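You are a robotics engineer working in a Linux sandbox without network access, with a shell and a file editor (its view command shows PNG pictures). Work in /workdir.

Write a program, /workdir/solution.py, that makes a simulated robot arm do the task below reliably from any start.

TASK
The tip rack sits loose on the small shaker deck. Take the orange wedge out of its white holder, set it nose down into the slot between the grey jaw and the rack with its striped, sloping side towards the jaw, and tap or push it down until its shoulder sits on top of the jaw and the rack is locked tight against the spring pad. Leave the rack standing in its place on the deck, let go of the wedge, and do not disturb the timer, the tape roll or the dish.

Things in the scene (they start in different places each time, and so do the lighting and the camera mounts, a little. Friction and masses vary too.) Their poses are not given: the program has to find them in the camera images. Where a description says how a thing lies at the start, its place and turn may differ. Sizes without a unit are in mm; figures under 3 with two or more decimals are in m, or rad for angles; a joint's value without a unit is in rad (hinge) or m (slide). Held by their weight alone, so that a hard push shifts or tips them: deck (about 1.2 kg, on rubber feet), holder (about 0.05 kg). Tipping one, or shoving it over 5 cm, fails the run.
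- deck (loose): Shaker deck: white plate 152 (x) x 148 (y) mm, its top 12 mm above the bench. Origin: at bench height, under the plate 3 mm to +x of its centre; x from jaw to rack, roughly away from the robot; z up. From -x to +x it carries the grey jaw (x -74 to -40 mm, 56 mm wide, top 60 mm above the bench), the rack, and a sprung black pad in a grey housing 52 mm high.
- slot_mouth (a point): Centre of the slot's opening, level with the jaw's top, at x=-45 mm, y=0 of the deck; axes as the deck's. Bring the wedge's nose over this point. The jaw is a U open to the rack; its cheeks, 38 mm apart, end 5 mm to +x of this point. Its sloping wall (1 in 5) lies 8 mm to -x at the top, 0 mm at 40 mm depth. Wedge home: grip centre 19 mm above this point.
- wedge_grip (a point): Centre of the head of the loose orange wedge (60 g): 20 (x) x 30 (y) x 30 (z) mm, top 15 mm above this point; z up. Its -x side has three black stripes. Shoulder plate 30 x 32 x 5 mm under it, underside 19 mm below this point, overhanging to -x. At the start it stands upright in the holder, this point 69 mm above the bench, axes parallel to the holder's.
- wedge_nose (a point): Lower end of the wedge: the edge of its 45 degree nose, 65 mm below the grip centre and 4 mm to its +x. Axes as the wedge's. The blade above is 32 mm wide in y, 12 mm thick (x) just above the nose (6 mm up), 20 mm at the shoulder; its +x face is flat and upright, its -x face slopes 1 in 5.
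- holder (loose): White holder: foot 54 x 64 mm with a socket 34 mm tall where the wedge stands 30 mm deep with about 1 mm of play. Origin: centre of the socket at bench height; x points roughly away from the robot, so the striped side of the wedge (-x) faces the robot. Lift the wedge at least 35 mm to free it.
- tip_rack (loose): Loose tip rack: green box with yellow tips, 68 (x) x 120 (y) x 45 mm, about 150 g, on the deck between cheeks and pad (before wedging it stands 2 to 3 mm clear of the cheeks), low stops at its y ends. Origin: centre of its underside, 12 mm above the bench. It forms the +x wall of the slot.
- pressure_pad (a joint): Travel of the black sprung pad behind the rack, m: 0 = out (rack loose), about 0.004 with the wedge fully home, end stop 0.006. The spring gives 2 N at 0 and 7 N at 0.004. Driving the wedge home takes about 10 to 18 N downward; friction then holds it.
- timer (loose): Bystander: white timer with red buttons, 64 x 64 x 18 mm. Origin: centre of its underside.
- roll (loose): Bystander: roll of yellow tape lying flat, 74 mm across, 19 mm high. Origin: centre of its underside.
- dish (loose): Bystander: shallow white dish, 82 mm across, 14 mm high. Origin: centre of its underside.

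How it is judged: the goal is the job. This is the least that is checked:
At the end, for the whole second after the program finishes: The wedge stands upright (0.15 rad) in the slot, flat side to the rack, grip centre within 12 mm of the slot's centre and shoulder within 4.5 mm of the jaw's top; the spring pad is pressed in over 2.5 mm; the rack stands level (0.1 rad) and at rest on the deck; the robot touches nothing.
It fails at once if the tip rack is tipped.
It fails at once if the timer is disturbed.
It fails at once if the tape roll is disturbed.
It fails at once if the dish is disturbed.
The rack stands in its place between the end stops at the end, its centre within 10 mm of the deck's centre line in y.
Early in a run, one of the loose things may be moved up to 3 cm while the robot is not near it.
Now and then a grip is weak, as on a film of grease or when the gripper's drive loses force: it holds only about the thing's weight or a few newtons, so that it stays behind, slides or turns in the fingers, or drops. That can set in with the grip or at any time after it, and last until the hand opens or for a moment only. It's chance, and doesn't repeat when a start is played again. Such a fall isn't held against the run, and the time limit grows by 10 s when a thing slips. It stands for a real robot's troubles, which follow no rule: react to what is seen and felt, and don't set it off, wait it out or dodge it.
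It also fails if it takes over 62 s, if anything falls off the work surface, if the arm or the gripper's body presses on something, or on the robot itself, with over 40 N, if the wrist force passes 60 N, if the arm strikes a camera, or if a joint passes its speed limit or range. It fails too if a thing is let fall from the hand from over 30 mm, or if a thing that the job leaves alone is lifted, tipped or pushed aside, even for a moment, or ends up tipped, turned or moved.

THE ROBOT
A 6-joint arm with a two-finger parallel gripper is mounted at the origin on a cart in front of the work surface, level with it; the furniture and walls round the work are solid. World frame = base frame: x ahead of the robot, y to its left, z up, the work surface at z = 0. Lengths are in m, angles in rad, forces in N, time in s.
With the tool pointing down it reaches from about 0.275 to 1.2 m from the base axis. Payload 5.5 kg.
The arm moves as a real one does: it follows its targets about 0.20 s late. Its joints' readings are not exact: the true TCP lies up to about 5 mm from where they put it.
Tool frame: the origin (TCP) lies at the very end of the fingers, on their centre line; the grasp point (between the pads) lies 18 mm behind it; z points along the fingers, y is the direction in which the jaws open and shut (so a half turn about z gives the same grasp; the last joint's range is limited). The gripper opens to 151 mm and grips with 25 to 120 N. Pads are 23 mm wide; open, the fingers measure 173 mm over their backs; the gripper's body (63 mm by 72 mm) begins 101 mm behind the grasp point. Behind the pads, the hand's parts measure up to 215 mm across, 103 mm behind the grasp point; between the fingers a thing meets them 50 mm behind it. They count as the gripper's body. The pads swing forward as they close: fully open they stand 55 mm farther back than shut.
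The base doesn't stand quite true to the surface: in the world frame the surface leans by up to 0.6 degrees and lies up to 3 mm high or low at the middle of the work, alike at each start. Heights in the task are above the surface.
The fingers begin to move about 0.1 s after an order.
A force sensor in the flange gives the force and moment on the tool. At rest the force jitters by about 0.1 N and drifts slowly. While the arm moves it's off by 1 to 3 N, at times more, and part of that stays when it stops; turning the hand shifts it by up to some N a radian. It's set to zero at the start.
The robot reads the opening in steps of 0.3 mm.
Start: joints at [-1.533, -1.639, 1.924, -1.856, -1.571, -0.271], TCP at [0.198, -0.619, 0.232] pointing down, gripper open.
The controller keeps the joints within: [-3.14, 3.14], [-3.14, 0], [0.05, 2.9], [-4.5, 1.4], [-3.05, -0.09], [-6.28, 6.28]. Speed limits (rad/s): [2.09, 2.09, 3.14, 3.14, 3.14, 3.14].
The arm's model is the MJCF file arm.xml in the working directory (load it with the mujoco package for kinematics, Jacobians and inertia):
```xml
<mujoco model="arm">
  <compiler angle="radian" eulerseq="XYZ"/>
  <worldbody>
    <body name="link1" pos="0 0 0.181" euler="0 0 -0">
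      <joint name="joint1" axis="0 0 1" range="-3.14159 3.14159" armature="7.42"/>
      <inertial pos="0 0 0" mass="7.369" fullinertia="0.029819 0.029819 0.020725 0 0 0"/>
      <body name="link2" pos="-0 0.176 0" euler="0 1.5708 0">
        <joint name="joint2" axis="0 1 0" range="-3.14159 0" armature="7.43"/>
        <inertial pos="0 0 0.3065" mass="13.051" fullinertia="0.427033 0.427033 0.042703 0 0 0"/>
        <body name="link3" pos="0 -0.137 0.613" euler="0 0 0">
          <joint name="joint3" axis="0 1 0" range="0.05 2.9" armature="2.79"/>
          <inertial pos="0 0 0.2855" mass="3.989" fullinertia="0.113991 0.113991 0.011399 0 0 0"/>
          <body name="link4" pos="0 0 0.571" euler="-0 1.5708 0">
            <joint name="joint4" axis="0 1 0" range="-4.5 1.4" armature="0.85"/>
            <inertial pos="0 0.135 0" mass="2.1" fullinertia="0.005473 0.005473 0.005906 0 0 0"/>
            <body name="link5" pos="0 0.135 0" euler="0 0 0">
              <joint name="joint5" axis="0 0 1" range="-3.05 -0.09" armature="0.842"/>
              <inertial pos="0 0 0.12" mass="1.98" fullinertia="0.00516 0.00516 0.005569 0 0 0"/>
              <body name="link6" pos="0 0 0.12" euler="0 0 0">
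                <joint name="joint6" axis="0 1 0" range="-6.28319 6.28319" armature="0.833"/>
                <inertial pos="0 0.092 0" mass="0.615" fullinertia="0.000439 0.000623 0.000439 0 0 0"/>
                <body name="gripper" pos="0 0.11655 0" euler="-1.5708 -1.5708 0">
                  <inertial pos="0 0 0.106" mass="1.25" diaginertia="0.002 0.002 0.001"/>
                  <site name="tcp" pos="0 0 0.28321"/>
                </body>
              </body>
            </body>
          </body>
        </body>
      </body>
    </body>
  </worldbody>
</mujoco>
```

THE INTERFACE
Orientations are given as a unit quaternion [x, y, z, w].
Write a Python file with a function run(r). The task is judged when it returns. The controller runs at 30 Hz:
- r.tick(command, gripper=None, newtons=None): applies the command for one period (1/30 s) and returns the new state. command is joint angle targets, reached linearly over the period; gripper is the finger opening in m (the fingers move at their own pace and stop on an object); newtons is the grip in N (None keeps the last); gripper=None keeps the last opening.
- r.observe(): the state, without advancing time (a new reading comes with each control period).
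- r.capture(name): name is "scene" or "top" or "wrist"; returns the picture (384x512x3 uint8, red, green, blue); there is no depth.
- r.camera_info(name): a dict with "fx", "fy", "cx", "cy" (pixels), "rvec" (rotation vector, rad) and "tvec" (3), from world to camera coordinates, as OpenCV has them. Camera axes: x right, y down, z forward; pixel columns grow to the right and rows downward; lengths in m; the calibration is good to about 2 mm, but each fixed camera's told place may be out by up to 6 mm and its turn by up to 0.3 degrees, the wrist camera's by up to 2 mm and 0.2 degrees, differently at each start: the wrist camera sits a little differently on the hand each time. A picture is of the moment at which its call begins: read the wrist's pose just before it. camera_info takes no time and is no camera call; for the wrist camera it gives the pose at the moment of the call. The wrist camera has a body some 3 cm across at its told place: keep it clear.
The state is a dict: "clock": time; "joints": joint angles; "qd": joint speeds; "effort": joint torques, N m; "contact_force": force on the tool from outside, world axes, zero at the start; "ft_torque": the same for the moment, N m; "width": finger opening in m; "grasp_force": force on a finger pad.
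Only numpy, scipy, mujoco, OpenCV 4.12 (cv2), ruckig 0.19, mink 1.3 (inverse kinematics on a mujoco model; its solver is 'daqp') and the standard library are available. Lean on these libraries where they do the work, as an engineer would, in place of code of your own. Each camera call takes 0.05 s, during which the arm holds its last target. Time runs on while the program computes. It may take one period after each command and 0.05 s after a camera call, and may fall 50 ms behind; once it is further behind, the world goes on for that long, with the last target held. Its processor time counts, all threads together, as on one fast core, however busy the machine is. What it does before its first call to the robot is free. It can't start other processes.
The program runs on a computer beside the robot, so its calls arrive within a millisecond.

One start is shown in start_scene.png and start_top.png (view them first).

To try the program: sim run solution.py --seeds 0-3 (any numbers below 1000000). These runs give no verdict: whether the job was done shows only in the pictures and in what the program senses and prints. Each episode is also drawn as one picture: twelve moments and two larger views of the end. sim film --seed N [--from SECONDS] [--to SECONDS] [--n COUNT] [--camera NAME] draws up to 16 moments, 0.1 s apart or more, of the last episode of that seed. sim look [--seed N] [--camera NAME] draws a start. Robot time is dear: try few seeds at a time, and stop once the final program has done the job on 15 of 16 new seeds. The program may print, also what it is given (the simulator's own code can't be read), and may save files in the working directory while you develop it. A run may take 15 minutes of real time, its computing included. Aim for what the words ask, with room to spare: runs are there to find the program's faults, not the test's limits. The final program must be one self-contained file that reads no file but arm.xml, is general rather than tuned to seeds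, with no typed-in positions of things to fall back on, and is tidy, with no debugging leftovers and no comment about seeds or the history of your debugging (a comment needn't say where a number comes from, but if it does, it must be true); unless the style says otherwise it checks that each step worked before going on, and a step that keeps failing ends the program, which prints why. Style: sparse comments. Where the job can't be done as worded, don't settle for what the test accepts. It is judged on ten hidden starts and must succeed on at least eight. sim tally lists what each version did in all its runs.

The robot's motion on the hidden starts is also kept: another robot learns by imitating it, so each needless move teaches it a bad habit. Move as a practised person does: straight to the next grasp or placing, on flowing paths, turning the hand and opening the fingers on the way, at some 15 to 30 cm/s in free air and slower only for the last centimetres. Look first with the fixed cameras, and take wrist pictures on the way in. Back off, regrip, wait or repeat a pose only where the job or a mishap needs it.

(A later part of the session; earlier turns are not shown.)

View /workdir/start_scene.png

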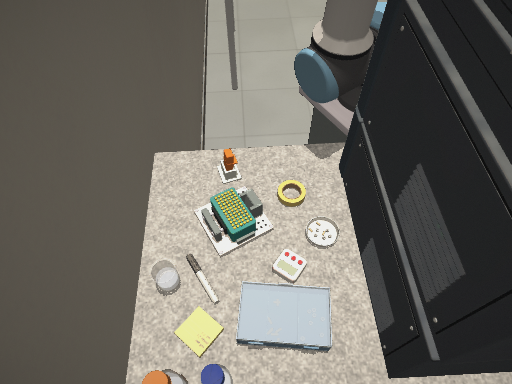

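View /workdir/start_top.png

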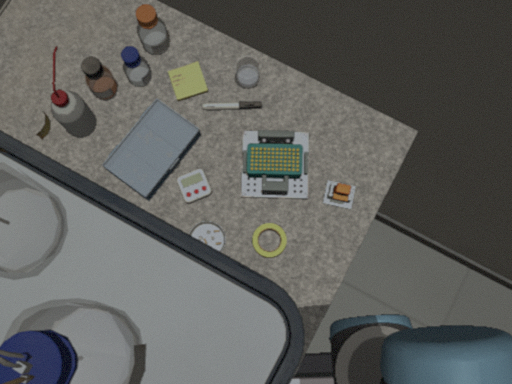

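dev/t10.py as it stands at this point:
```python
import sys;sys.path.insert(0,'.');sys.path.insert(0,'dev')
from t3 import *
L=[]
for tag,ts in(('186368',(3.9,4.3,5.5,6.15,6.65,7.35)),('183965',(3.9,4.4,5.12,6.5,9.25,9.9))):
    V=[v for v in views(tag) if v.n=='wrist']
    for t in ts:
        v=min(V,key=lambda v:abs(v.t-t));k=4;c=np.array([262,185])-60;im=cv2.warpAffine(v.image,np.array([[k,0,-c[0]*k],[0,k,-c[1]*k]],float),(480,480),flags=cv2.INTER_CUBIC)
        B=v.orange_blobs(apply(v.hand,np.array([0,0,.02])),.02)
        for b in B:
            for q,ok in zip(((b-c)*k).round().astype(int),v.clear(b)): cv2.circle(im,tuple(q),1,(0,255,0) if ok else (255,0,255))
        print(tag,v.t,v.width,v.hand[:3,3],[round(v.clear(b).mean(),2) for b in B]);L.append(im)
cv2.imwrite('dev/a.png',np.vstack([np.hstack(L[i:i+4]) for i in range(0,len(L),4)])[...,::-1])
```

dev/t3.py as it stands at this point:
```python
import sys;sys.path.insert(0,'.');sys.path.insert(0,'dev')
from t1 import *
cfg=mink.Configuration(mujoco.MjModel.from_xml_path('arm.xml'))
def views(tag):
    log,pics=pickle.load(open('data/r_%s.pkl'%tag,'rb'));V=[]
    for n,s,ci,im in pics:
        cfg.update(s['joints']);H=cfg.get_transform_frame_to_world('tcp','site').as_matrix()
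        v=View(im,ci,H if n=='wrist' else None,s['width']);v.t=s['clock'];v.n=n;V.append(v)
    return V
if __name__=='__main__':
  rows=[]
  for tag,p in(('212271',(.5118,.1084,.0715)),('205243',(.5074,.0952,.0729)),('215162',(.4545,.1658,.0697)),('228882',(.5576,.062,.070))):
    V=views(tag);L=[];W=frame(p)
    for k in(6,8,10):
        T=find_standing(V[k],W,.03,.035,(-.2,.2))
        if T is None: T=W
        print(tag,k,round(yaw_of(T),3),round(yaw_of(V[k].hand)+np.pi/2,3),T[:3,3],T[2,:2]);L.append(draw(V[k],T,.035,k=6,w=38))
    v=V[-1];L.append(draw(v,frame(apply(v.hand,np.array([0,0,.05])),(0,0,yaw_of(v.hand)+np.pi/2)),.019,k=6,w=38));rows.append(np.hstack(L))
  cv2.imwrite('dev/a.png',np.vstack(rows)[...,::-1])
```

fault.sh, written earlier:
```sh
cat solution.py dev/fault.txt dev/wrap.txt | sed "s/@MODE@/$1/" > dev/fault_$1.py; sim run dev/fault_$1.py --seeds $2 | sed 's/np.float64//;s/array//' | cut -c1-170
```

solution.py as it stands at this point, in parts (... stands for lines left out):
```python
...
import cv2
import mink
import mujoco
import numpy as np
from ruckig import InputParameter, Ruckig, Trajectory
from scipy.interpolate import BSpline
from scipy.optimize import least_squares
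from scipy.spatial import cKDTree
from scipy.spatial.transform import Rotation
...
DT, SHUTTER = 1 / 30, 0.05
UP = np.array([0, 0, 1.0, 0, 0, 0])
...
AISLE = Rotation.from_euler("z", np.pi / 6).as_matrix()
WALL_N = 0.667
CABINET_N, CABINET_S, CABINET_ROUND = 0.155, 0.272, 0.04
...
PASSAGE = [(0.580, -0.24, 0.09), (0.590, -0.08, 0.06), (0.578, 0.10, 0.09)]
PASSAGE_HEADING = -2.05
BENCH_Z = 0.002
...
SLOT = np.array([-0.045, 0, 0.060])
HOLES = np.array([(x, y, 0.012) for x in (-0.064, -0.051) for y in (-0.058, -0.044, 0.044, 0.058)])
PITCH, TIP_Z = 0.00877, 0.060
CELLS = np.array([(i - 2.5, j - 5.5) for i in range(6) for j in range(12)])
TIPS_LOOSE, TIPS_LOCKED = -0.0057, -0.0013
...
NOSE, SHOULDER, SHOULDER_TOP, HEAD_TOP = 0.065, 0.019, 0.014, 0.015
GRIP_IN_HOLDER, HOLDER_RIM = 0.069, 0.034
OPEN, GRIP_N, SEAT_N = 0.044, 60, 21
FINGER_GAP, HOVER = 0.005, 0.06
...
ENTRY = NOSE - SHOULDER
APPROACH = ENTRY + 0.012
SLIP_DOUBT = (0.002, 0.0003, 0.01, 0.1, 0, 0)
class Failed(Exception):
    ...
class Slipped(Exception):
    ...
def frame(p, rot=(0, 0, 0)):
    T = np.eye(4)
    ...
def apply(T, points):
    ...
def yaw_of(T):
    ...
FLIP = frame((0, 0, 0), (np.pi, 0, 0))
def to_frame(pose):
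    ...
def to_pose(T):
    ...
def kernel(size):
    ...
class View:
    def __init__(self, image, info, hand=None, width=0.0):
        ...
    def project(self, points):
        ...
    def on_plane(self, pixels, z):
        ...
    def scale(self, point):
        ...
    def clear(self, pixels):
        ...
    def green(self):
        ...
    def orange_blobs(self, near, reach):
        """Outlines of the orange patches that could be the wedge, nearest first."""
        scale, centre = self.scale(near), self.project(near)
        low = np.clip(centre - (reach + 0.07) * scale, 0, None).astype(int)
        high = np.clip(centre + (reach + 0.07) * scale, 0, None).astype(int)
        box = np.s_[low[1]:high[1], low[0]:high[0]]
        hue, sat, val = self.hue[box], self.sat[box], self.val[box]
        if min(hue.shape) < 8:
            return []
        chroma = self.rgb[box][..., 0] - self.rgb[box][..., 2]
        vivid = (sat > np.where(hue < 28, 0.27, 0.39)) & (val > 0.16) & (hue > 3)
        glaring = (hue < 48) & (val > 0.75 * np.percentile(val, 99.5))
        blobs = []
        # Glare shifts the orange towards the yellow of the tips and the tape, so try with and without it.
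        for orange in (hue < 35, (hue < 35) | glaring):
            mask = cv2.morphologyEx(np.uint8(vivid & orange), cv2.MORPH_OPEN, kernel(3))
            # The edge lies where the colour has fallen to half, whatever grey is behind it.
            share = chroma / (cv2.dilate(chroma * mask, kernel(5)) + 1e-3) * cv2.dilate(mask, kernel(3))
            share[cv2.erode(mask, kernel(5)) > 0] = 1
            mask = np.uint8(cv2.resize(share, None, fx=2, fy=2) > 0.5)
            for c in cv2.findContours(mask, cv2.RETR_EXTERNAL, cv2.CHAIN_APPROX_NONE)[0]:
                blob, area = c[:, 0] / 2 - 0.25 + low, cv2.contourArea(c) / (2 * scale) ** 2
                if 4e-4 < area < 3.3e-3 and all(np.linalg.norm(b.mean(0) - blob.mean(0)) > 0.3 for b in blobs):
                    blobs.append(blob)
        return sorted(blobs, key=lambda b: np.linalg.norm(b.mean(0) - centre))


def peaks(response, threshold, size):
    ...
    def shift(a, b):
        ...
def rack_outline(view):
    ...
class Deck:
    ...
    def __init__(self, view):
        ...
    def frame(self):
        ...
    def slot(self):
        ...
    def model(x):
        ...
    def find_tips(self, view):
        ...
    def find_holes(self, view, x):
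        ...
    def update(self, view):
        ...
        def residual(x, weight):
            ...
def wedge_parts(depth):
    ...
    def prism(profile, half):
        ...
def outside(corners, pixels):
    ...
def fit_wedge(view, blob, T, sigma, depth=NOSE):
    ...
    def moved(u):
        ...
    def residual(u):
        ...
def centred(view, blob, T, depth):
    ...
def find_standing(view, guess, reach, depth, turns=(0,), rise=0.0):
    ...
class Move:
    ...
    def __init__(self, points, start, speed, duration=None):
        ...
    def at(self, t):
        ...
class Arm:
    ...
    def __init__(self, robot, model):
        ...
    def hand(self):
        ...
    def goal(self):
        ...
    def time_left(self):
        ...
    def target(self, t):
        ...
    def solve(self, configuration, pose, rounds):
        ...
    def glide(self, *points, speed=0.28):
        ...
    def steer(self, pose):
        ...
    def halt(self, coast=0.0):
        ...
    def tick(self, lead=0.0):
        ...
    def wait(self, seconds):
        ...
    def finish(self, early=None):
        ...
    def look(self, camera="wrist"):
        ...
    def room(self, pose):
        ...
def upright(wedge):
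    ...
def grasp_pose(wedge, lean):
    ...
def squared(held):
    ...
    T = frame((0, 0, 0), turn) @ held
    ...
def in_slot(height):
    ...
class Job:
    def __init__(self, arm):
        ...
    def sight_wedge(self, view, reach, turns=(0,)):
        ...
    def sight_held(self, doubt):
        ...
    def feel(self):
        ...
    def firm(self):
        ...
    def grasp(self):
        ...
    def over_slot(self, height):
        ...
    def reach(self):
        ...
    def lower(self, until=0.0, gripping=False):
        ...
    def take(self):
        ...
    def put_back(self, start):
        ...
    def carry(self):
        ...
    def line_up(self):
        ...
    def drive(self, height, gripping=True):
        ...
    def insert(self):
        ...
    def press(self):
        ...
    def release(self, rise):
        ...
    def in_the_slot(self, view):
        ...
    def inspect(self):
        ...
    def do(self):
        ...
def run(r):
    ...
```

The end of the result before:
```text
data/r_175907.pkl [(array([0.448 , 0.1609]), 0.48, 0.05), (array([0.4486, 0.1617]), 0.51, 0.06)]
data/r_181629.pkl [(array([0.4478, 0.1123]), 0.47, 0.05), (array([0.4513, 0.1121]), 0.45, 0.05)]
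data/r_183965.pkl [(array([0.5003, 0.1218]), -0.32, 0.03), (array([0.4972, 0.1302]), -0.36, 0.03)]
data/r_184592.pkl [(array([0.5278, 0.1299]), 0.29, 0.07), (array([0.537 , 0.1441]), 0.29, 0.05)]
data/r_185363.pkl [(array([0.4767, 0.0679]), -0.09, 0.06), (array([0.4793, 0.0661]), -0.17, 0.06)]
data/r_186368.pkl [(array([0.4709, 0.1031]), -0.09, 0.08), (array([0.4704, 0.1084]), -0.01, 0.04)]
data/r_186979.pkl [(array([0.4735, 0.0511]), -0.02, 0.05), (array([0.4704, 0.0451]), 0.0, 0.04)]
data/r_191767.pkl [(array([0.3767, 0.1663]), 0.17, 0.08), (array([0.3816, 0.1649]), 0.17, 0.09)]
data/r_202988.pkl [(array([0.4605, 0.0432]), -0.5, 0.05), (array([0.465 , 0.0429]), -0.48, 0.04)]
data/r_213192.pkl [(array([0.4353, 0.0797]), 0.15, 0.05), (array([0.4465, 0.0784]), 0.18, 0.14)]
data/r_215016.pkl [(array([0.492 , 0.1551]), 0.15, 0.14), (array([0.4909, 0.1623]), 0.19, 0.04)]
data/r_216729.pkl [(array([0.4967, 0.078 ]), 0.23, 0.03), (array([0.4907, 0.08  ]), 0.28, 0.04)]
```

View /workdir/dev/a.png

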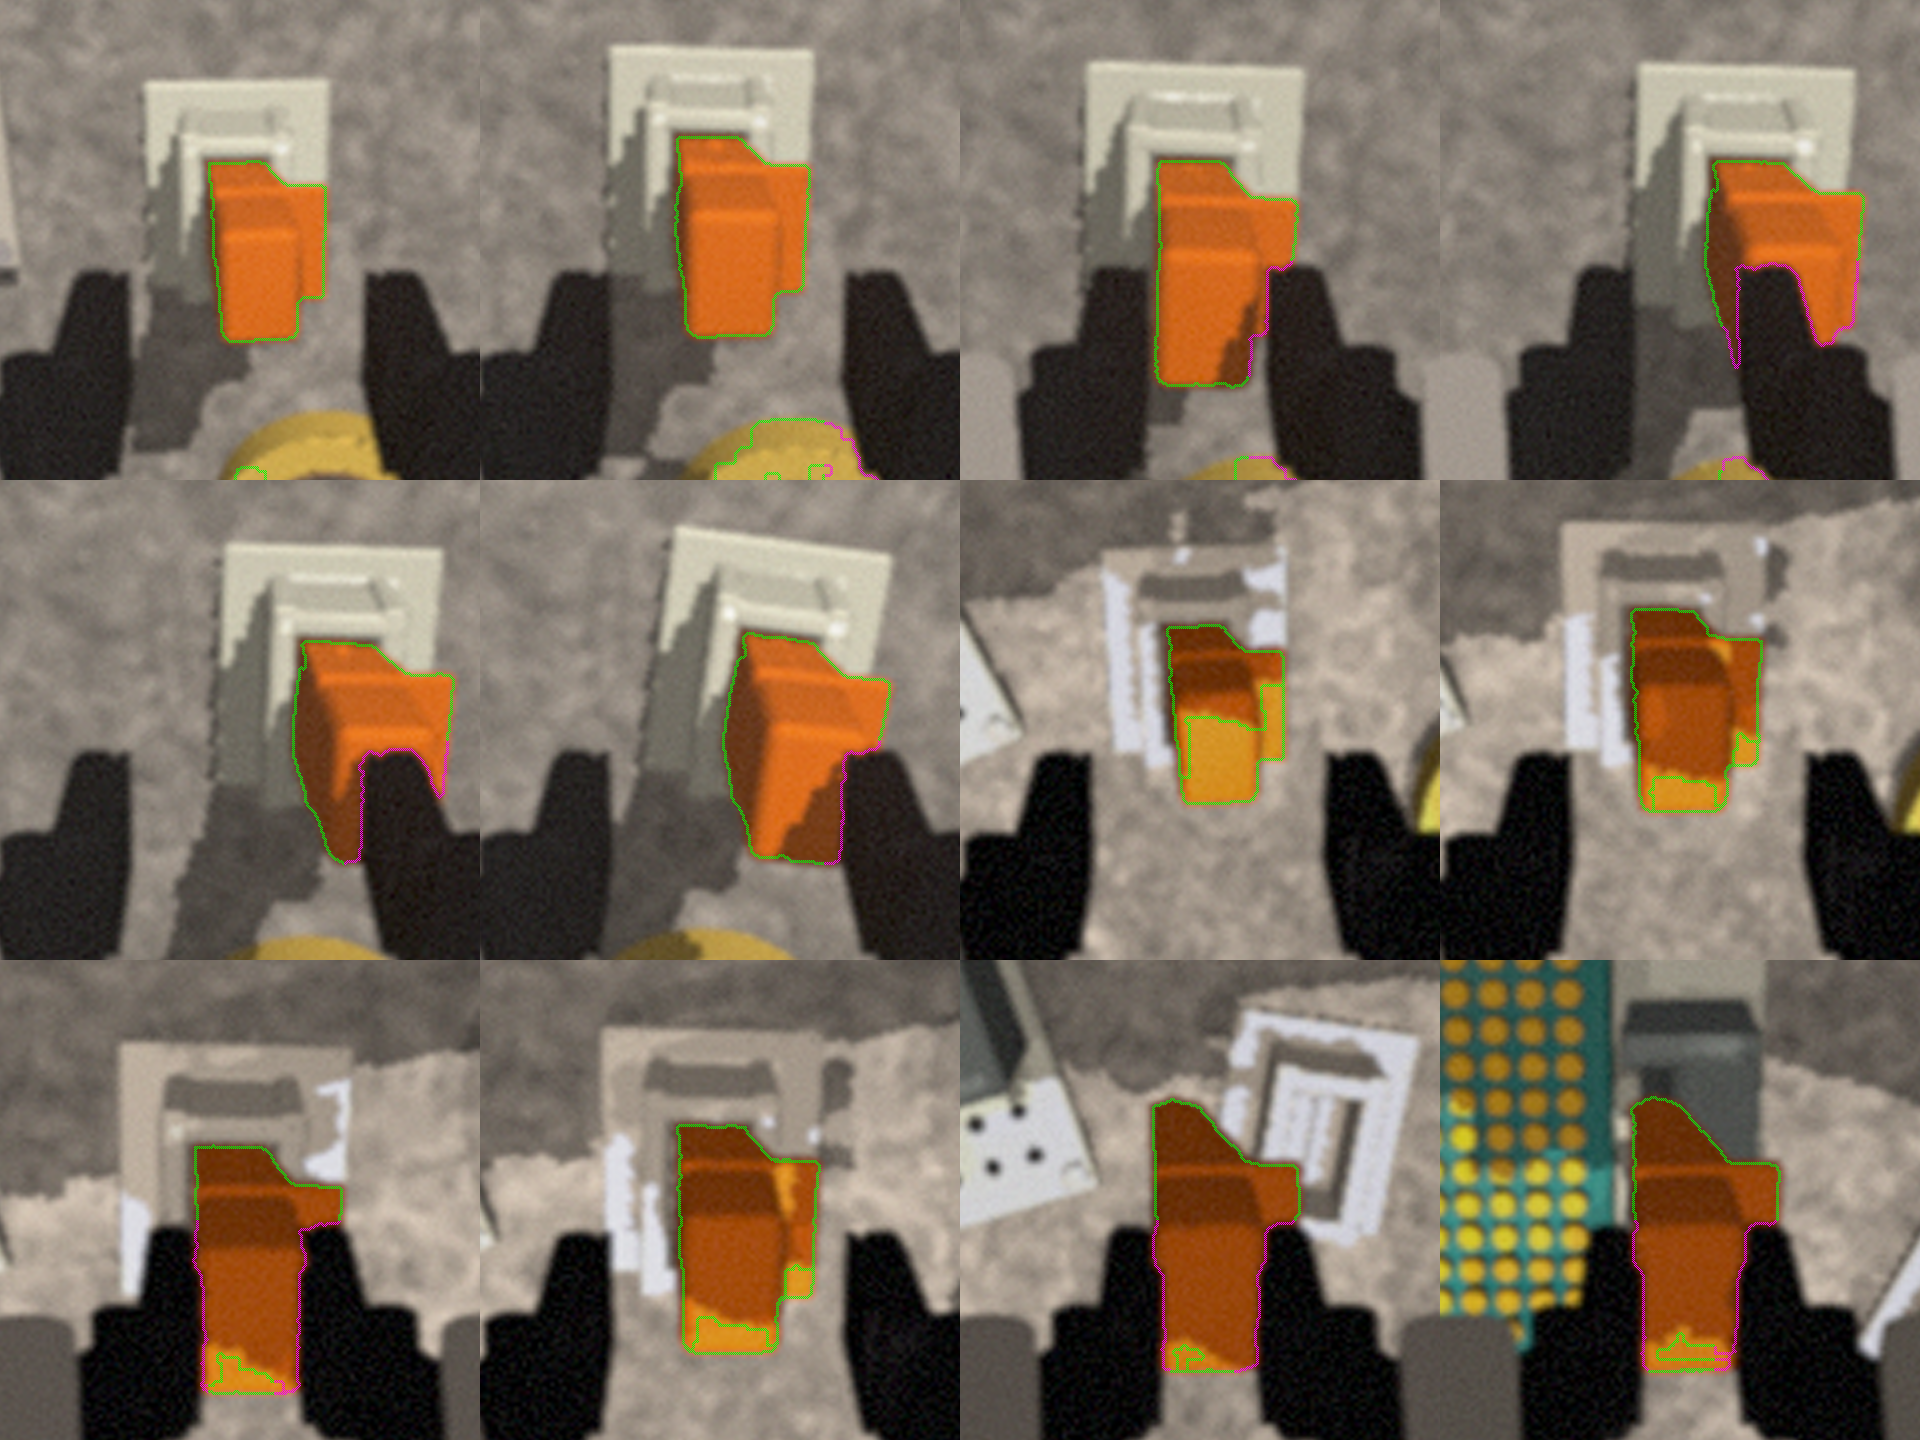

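```bash
cd /workdir; python - <<'E'
s=open('dev/fault.txt').read()
s=s.replace("(MODE=='slot' and d<.012 and h<.046)","(MODE=='slot' and d<.012 and h<.046) or (MODE=='slide' and up>.06 and d<.09)")
s=s.replace("(.45 if MODE!='socket' else .1) and w==0: s.width=.0225","{'socket':.1,'slide':.02}.get(MODE,.45) and w==0: s.width=.03 if MODE=='slot' else .0225")
s=s.replace("    return _drive(s,h,gripping)","""    if MODE=='short' and F['t'] is None:
        F['t']=-9;s.arm.glide(s.over_slot(.012),speed=.04);s.arm.finish();s.arm.wait(.3);return .012
    return _drive(s,h,gripping)""")
open('dev/fault.txt','w').write(s)
E
for a in "behind 20" "slot 22" "short 24" "slide 25"; do echo == $a; bash dev/fault.sh $a | grep -v -e 'wedge t=[0-4]\.' -e '^1 run'; done
```

```text
== behind 20
seed 20: ran (13.32 s)
  peaks (forces smoothed over 0.04 s; joint_speed as a share of its limit): {'wrist_N': 26.1, 'joint_speed': 0.34}
  printed:
      held t=5.03 err 0.47 1 [ 0.3  0.3 -8.4] 0.0 60
      held t=5.18 err 0.27 1 [ 0.3  0.3 -7.8] 0.049 60
    FAULT 5.2667
      held t=5.33 err 0.30 1 [ 0.3  0.3 -7.6] 0.044 60
      held t=5.48 err 0.35 2 [0.3 0.9 9.7] 0.076 0
      held t=5.80 err 0.50 1 [ 0.4  1.6 28.1] 0.077 0
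    Slip: the wedge is not between the fingers
      wedge t=6.32 left -0.18 True (([0.4748, 0.1074, 0.0727]), (0.045)) [0.6233 0.0552 0.0037]
    inspect [ 0.6233  0.0552  0.0037  0.0176 -0.006  -0.002   0.0001]
      wedge t=6.43 left 0.55 True (([0.4749, 0.1074, 0.0728]), (0.041)) [0.6233 0.0552 0.0038]
      wedge t=6.55 left 0.44 True (([0.4747, 0.1074, 0.0727]), (0.045)) [0.6233 0.0552 0.0037]
      wedge t=6.67 left 0.32 True (([0.4745, 0.1075, 0.0726]), (0.053)) [0.6233 0.0551 0.0036]
      held t=7.35 err 0.43 1 [ 0.3  0.4 -8.3] -0.0 60
      held t=7.50 err 0.23 1 [ 0.3  0.6 -7.7] 0.053 60
      held t=7.65 err 0.30 1 [ 0.3  0.5 -7.6] 0.05 60
      held t=7.80 err 0.42 2 [ 0.2  0.3 -7.4] 0.017 60
      held t=7.95 err 0.41 2 [ 0.2  0.3 -8.8] -0.003 60
      held t=8.10 err 0.43 1 [ 0.2  0.4 -8.9] -0.002 60
      held t=8.25 err 0.47 1 [ 0.2  0.1 -8. ] 0.001 60
      held t=8.40 err 0.43 1 [ 0.2  0.4 -7.3] 0.009 60
      held t=8.55 err 0.46 1 [ 0.2  0.3 -7.3] 0.012 60
      held t=8.70 err 0.41 1 [ 0.2  0.2 -7.4] 0.005 60
      held t=8.92 err 0.50 1 [ 0.2  0.1 -7.3] -0.003 60
      stop 0.2 [-10.6  -0.5  24.5]
      wedge t=11.93 left -0.02 True None [0.6229 0.0545 0.0032]
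    inspect [ 0.6229  0.0545  0.0032  0.016  -0.0013 -0.0021 -0.    ]
    The wedge is home and the rack is locked.
    log 186368
seed 20 drawn, picture: /workdir/pics/film_39_20.png
== slot 22
seed 22: ran (12.77 s)
  peaks (forces smoothed over 0.04 s; joint_speed as a share of its limit): {'wrist_N': 22.64, 'joint_speed': 0.34}
  printed:
      held t=5.07 err 0.45 2 [-0.3  0.6 -8.4] -0.0 60
      held t=5.22 err 0.32 2 [-0.3  0.8 -7.5] 0.05 60
      held t=5.37 err 0.33 2 [-0.3  0.8 -7.4] 0.045 60
      held t=5.52 err 0.54 2 [-0.4  0.5 -7.3] 0.011 60
      held t=5.67 err 0.51 2 [-0.4  0.4 -7.2] 0.01 60
      held t=5.82 err 0.66 2 [-0.4  0.6 -7.2] 0.017 60
      held t=5.97 err 0.73 2 [-0.4  0.8 -7. ] 0.017 60
      held t=6.12 err 0.63 2 [-0.4  0.6 -7.3] 0.008 60
      held t=6.27 err 0.66 1 [-0.4  0.4 -7.3] -0.003 60
      held t=6.42 err 0.53 2 [-0.4  0.4 -7.3] -0.007 60
      held t=6.57 err 0.41 2 [-0.4  0.3 -7. ] -0.008 60
      held t=6.78 err 0.50 2 [-0.4  0.5 -7.4] -0.002 60
    FAULT 7.3667
    Slip: the wedge is not between the fingers
      wedge t=7.77 left -0.01 True None [0.6483 0.0602 0.0017]
    inspect [ 0.6483  0.0602  0.0017  0.0943 -0.0047  0.002   0.    ]
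      stop 0.1 [-3.3  2.8 21.8]
      wedge t=11.38 left -0.02 True None [0.6479 0.0603 0.0016]
    inspect [ 0.6479  0.0603  0.0016  0.0963 -0.0011  0.0019  0.    ]
    The wedge is home and the rack is locked.
    log 183965
seed 22 drawn, picture: /workdir/pics/film_40_22.png
== short 24
seed 24: ran (16.33 s, 0.08 s of it while the program computed)
  peaks (forces smoothed over 0.04 s; joint_speed as a share of its limit): {'wrist_N': 22.76, 'joint_speed': 0.34}
  printed:
      held t=5.28 err 0.57 2 [-0.2 -0.7 -6.4] 0.0 60
      held t=5.43 err 0.80 1 [ 1.1 -0.6  1.4] 0.148 60
      held t=5.75 err 0.53 2 [-0.2 -0.8 -6. ] 0.016 60
    Slip: the grip gave way while the wedge was still in its holder
      wedge t=6.50 left -0.08 True (([0.4099, 0.1329, 0.0707]), (0.027)) [0.5597 0.1596 0.0017]
    inspect [ 0.5597  0.1596  0.0017  0.0099 -0.0057 -0.0001  0.    ]
      held t=7.05 err 0.59 2 [-0.1 -0.7 -6.6] 0.0 60
      held t=7.20 err 0.51 2 [-0.1 -0.7 -6.2] 0.028 60
      held t=7.35 err 0.55 2 [-0.1 -0.7 -6.3] 0.021 60
      held t=7.50 err 0.66 2 [ 0.  -0.6 -5.5] 0.007 60
      held t=7.65 err 0.79 2 [-0.  -0.5 -5.7] 0.002 60
      held t=7.80 err 0.85 2 [-0.3 -0.5 -7.7] -0.012 60
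      held t=7.95 err 0.78 2 [ 0.  -0.4 -5.6] 0.007 60
      held t=8.10 err 0.78 2 [ 0.1 -0.5 -5.4] 0.013 60
      held t=8.25 err 0.83 2 [ 0.1 -0.7 -5. ] 0.007 60
      held t=8.40 err 0.71 2 [ 0.2 -0.8 -4.7] -0.009 60
      held t=8.62 err 0.65 2 [ 0.2 -0.8 -4.8] -0.013 60
      wedge t=11.20 left -0.02 True None [0.5602 0.159  0.0013]
    inspect [ 0.5602  0.159   0.0013  0.0078 -0.004   0.     -0.    ]
      stop 0.4 [-4.7  0.2 21.7]
      wedge t=14.95 left -0.02 True None [0.5603 0.159  0.0016]
    inspect [ 0.5603  0.159   0.0016  0.0072 -0.0012  0.0001  0.    ]
    The wedge is home and the rack is locked.
    log 215109
seed 24 drawn, picture: /workdir/pics/film_41_24.png
== slide 25
seed 25: ran (9.18 s)
  peaks (forces smoothed over 0.04 s; joint_speed as a share of its limit): {'wrist_N': 9.27, 'joint_speed': 0.34}
  printed:
      held t=4.70 err 0.49 1 [-0.4 -0.5 -8.5] -0.0 60
      held t=4.85 err 0.26 1 [-0.5 -0.4 -7.8] 0.058 60
      held t=5.00 err 0.25 1 [-0.5 -0.5 -7.7] 0.047 60
      held t=5.15 err 0.40 1 [-0.5 -0.6 -7.6] 0.016 60
      held t=5.30 err 0.51 1 [-0.5 -0.4 -7.4] 0.013 60
      held t=5.45 err 0.57 1 [-0.6 -0.3 -7.5] 0.014 60
      held t=5.60 err 0.42 1 [-0.5 -0.3 -7.6] 0.017 60
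    FAULT 5.7167
      held t=5.75 err 0.55 1 [-0.5 -0.4 -7.5] 0.009 60
      held t=5.90 err 0.61 1 [-0.5 -0.8  5.4] -0.001 0
    Slip: the wedge is not between the fingers
      wedge t=6.50 left -0.18 True None [0.6509 0.0534 0.0027]
    inspect [ 0.6509  0.0534  0.0027 -0.0751 -0.006  -0.0013  0.    ]
      wedge t=6.82 left -0.21 True None [0.6508 0.0533 0.0028]
    inspect [ 0.6508  0.0533  0.0028 -0.0752 -0.006  -0.0013  0.0001]
      wedge t=6.82 left -0.21 False None [0.6508 0.0533 0.0028]
      wedge t=7.18 left -0.23 True None [0.6508 0.0533 0.0029]
    inspect [ 0.6508  0.0533  0.0029 -0.0752 -0.006  -0.0013  0.0001]
      wedge t=7.18 left -0.23 False None [0.6508 0.0533 0.0029]
      wedge t=7.52 left -0.21 True None [0.6508 0.0533 0.0029]
    inspect [ 0.6508  0.0533  0.0029 -0.0753 -0.006  -0.0013  0.0001]
      wedge t=7.52 left -0.21 False None [0.6508 0.0533 0.0029]
    Stopped: the wedge stands neither in the slot nor in its holder
    log 225783
seed 25 drawn, picture: /workdir/pics/film_42_25.png
```

```bash
cd /workdir; sed -i "s/for tag,ts in(.*):$/for tag,ts in(('215109',(4.4,5.3,5.45,5.78,7.8,8.25,8.62,11.2)),):/" dev/t10.py; python dev/t10.py
```

View /workdir/dev/a.png

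View /workdir/pics/film_42_25.png

```text
215109 4.45 0.043953000000000006 [0.4087 0.1373 0.1173] [np.float64(1.0)]
215109 5.3167 0.016926 [0.4097 0.134  0.0642] [np.float64(0.53), np.float64(0.52)]
215109 5.4667 0.016926 [0.4096 0.1341 0.0644] [np.float64(0.54)]
215109 5.7833 0.016926 [0.4093 0.1341 0.067 ] [np.float64(0.54), np.float64(0.54)]
215109 7.8333 0.016926 [0.414  0.135  0.1272] [np.float64(0.58), np.float64(0.62)]
215109 8.2833 0.016926 [0.4765 0.1515 0.1383] [np.float64(0.57), np.float64(0.56)]
215109 8.65 0.016926 [0.5055 0.1593 0.1335] [np.float64(0.57), np.float64(0.57)]
215109 11.2333 0.043953000000000006 [0.5151 0.1595 0.1337] [np.float64(1.0), np.float64(1.0)]
```

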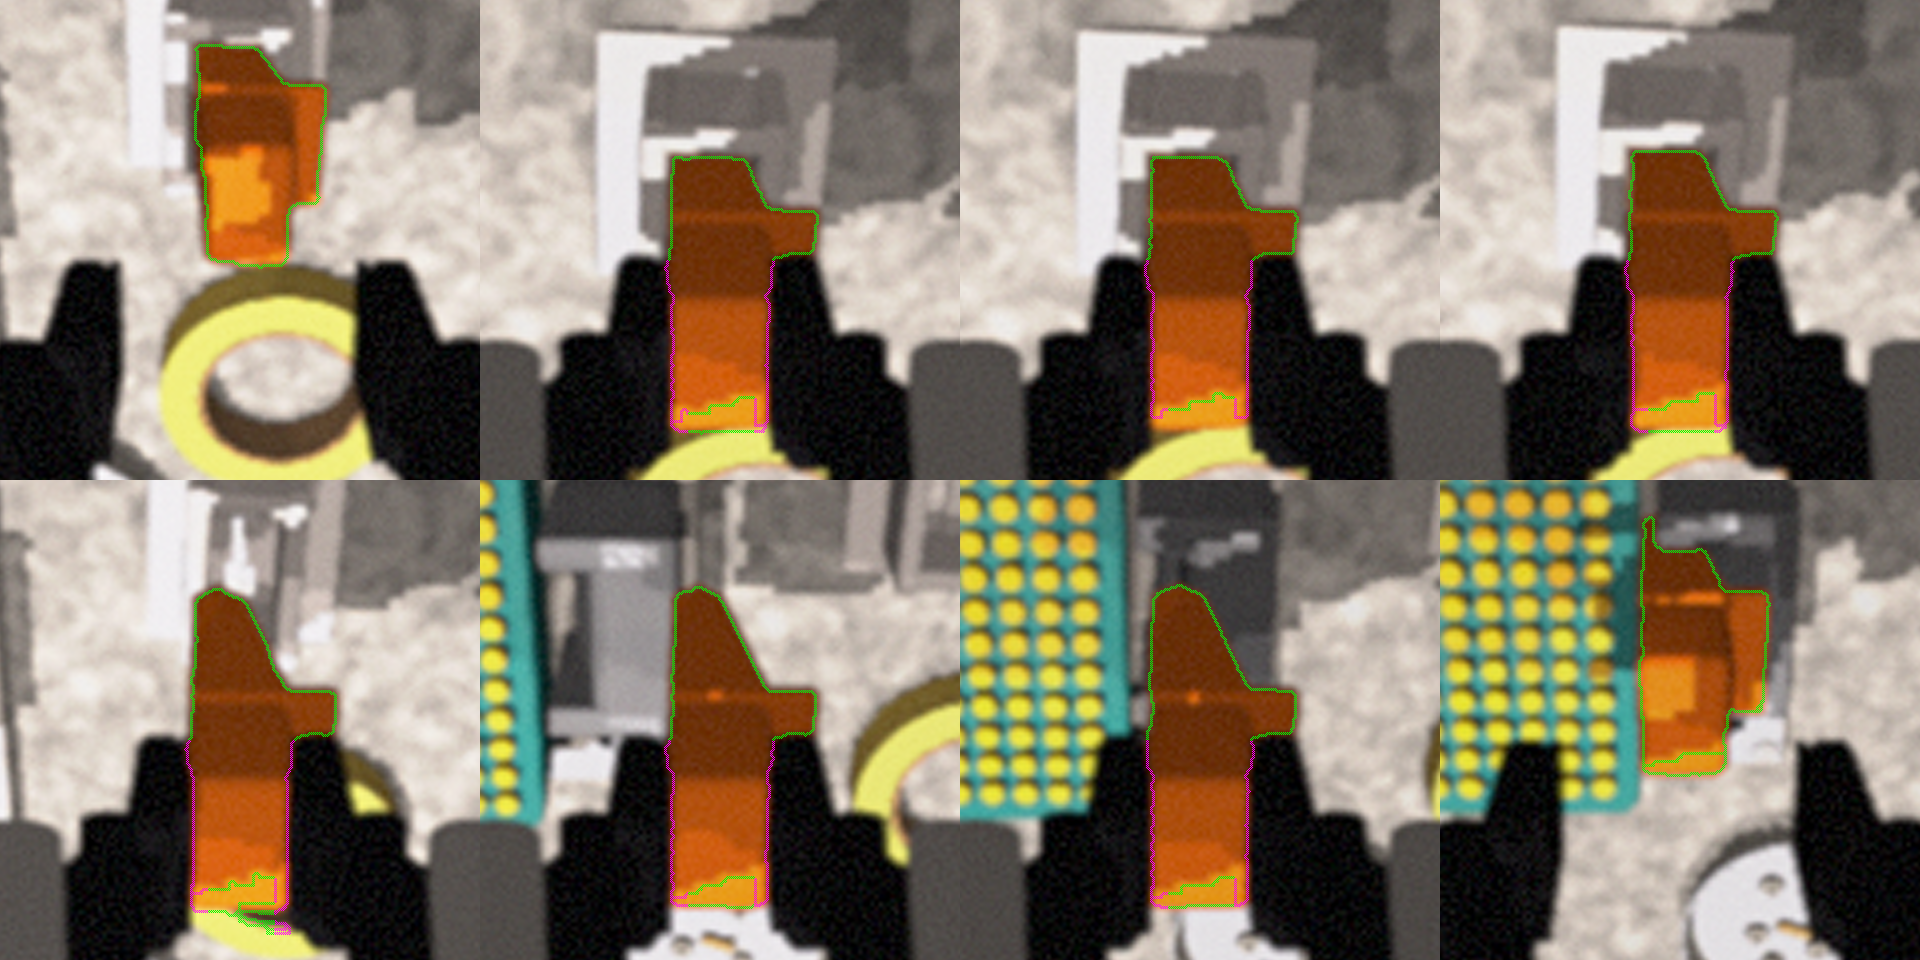

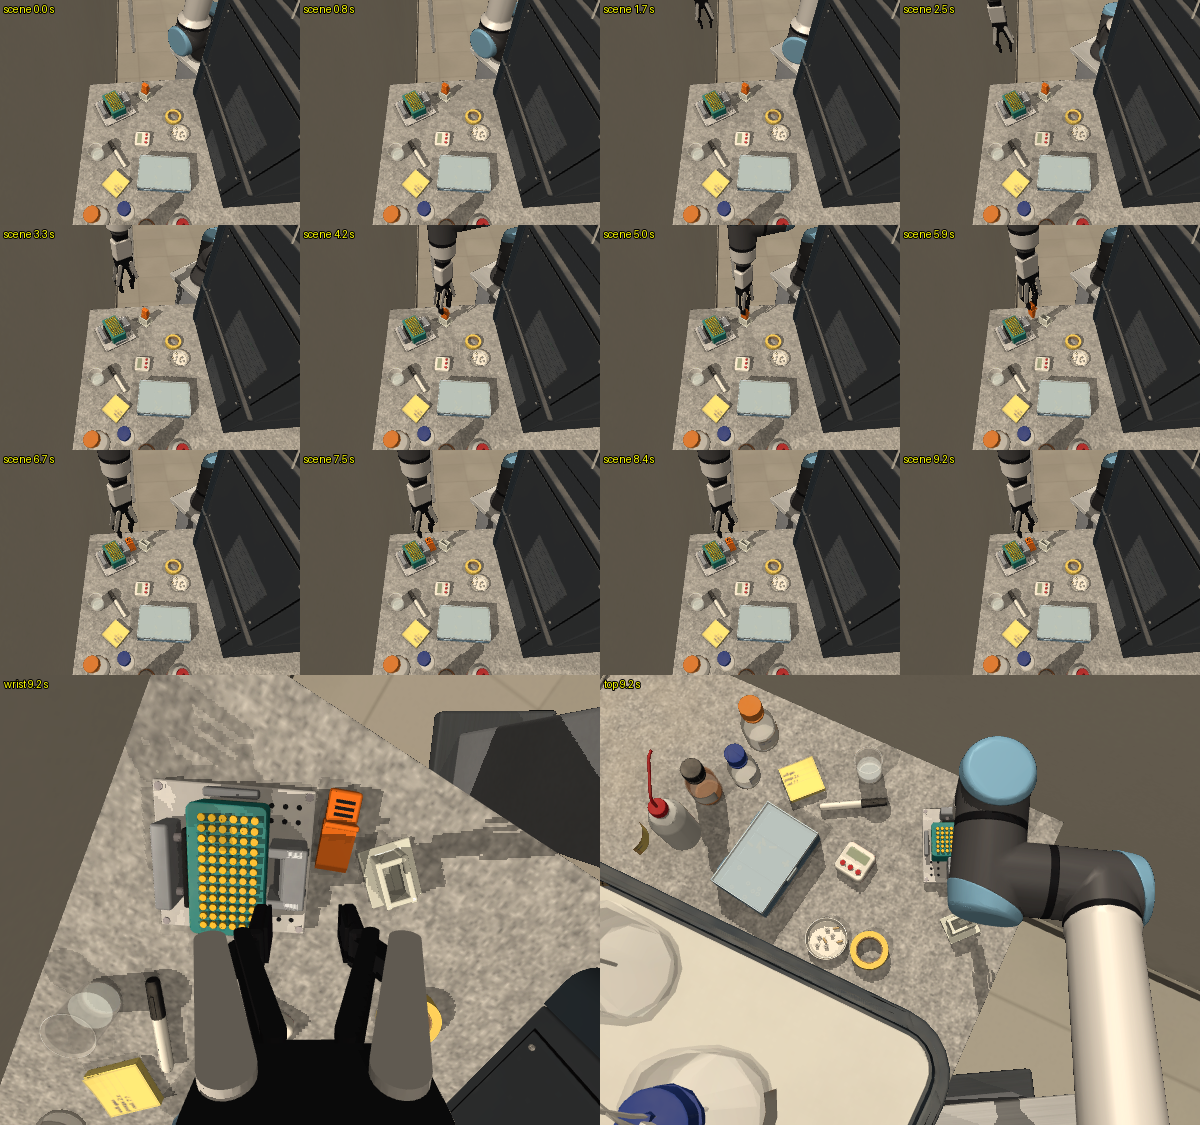

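```bash
cd /workdir; python - <<'E'
s=open('solution.py').read()
s=s.replace('''                if 4e-4 < area < 3.3e-3 and all(np.linalg.norm(b.mean(0) - blob.mean(0)) > 0.3 for b in blobs):
''','''                known = any(abs(len(b) - len(blob)) < 5 and abs(b.mean(0) - blob.mean(0)).max() < 0.2 for b in blobs)
                if 4e-4 < area < 3.3e-3 and not known:
''')
open('solution.py','w').write(s)
E
cat > dev/t11.py <<'E'
import sys;sys.path.insert(0,'.');sys.path.insert(0,'dev')
from t3 import *
import solution
L=[]
for f in sorted(glob.glob('data/r_*')):
    V=[v for v in views(f[7:13]) if v.n=='wrist' and v.width<.018]
    v=V[-1];lean=to_pose(v.hand)[4];g=frame(apply(v.hand,np.array([0,0,-.0084+.012*np.sin(lean)])),(0,0,yaw_of(v.hand)+np.pi/2))
    F=[(fit_wedge(v,b,g,(.002,.003,0,.05,0,0)),b) for b in v.orange_blobs(g[:3,3],0)[:2]];(T,e),b=min(F,key=lambda f:f[0][1])
    b=b[v.clear(b)];d=np.array([outside(v.project(apply(T,p)),b) for p in wedge_parts(.065)]);k=d.argmin(0);d=d.min(0)
    print(f,round(lean,2),round(e,2),round(T[2,1],3),[round(float(d[k==i].mean()),2) for i in range(3)]);L.append(draw(v,T,.065,k=4,w=55))
L=L[:8];cv2.imwrite('dev/a.png',np.vstack([np.hstack(L[i:i+4]) for i in range(0,len(L),4)])[...,::-1])
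E
python dev/t11.py
```

View /workdir/dev/a.png

```text
data/r_175907.pkl 0.1 0.44 0.005 [-1.11, -1.37, -0.72]
data/r_181629.pkl 0.01 0.53 -0.002 [-1.1, -1.46, -0.67]
data/r_183965.pkl -0.0 0.57 -0.001 [-1.22, -1.54, -0.66]
data/r_184592.pkl -0.01 0.47 -0.002 [-1.12, -1.4, -0.62]
data/r_185363.pkl -0.0 0.39 -0.0 [-1.0, -0.81, -0.66]
data/r_186368.pkl -0.01 0.52 -0.0 [-1.19, -1.21, -0.46]
data/r_186979.pkl -0.01 0.57 0.004 [-1.17, -1.52, -0.59]
data/r_191767.pkl 0.26 0.4 -0.005 [-1.26, -0.98, -0.67]
data/r_202988.pkl 0.0 0.4 0.001 [-0.96, -1.12, -0.41]
data/r_213192.pkl -0.01 0.7 -0.0 [-1.23, -2.14, -0.74]
data/r_215016.pkl 0.01 0.59 0.026 [-1.21, -1.45, -0.74]
data/r_215109.pkl 0.17 0.72 -0.009 [-1.19, -3.11, -0.64]
data/r_216729.pkl -0.0 0.45 -0.004 [-1.06, -1.2, -0.46]
data/r_225783.pkl -0.01 1.98 -0.057 [nan, 0.68, -1.52]
/workdir/dev/t11.py:10: RuntimeWarning: Mean of empty slice.
  print(f,round(lean,2),round(e,2),round(T[2,1],3),[round(float(d[k==i].mean()),2) for i in range(3)]);L.append(draw(v,T,.065,k=4,w=55))
numpy/_core/_methods.py:144: RuntimeWarning: invalid value encountered in scalar divide
  ret = ret.dtype.type(ret / rcount)
```

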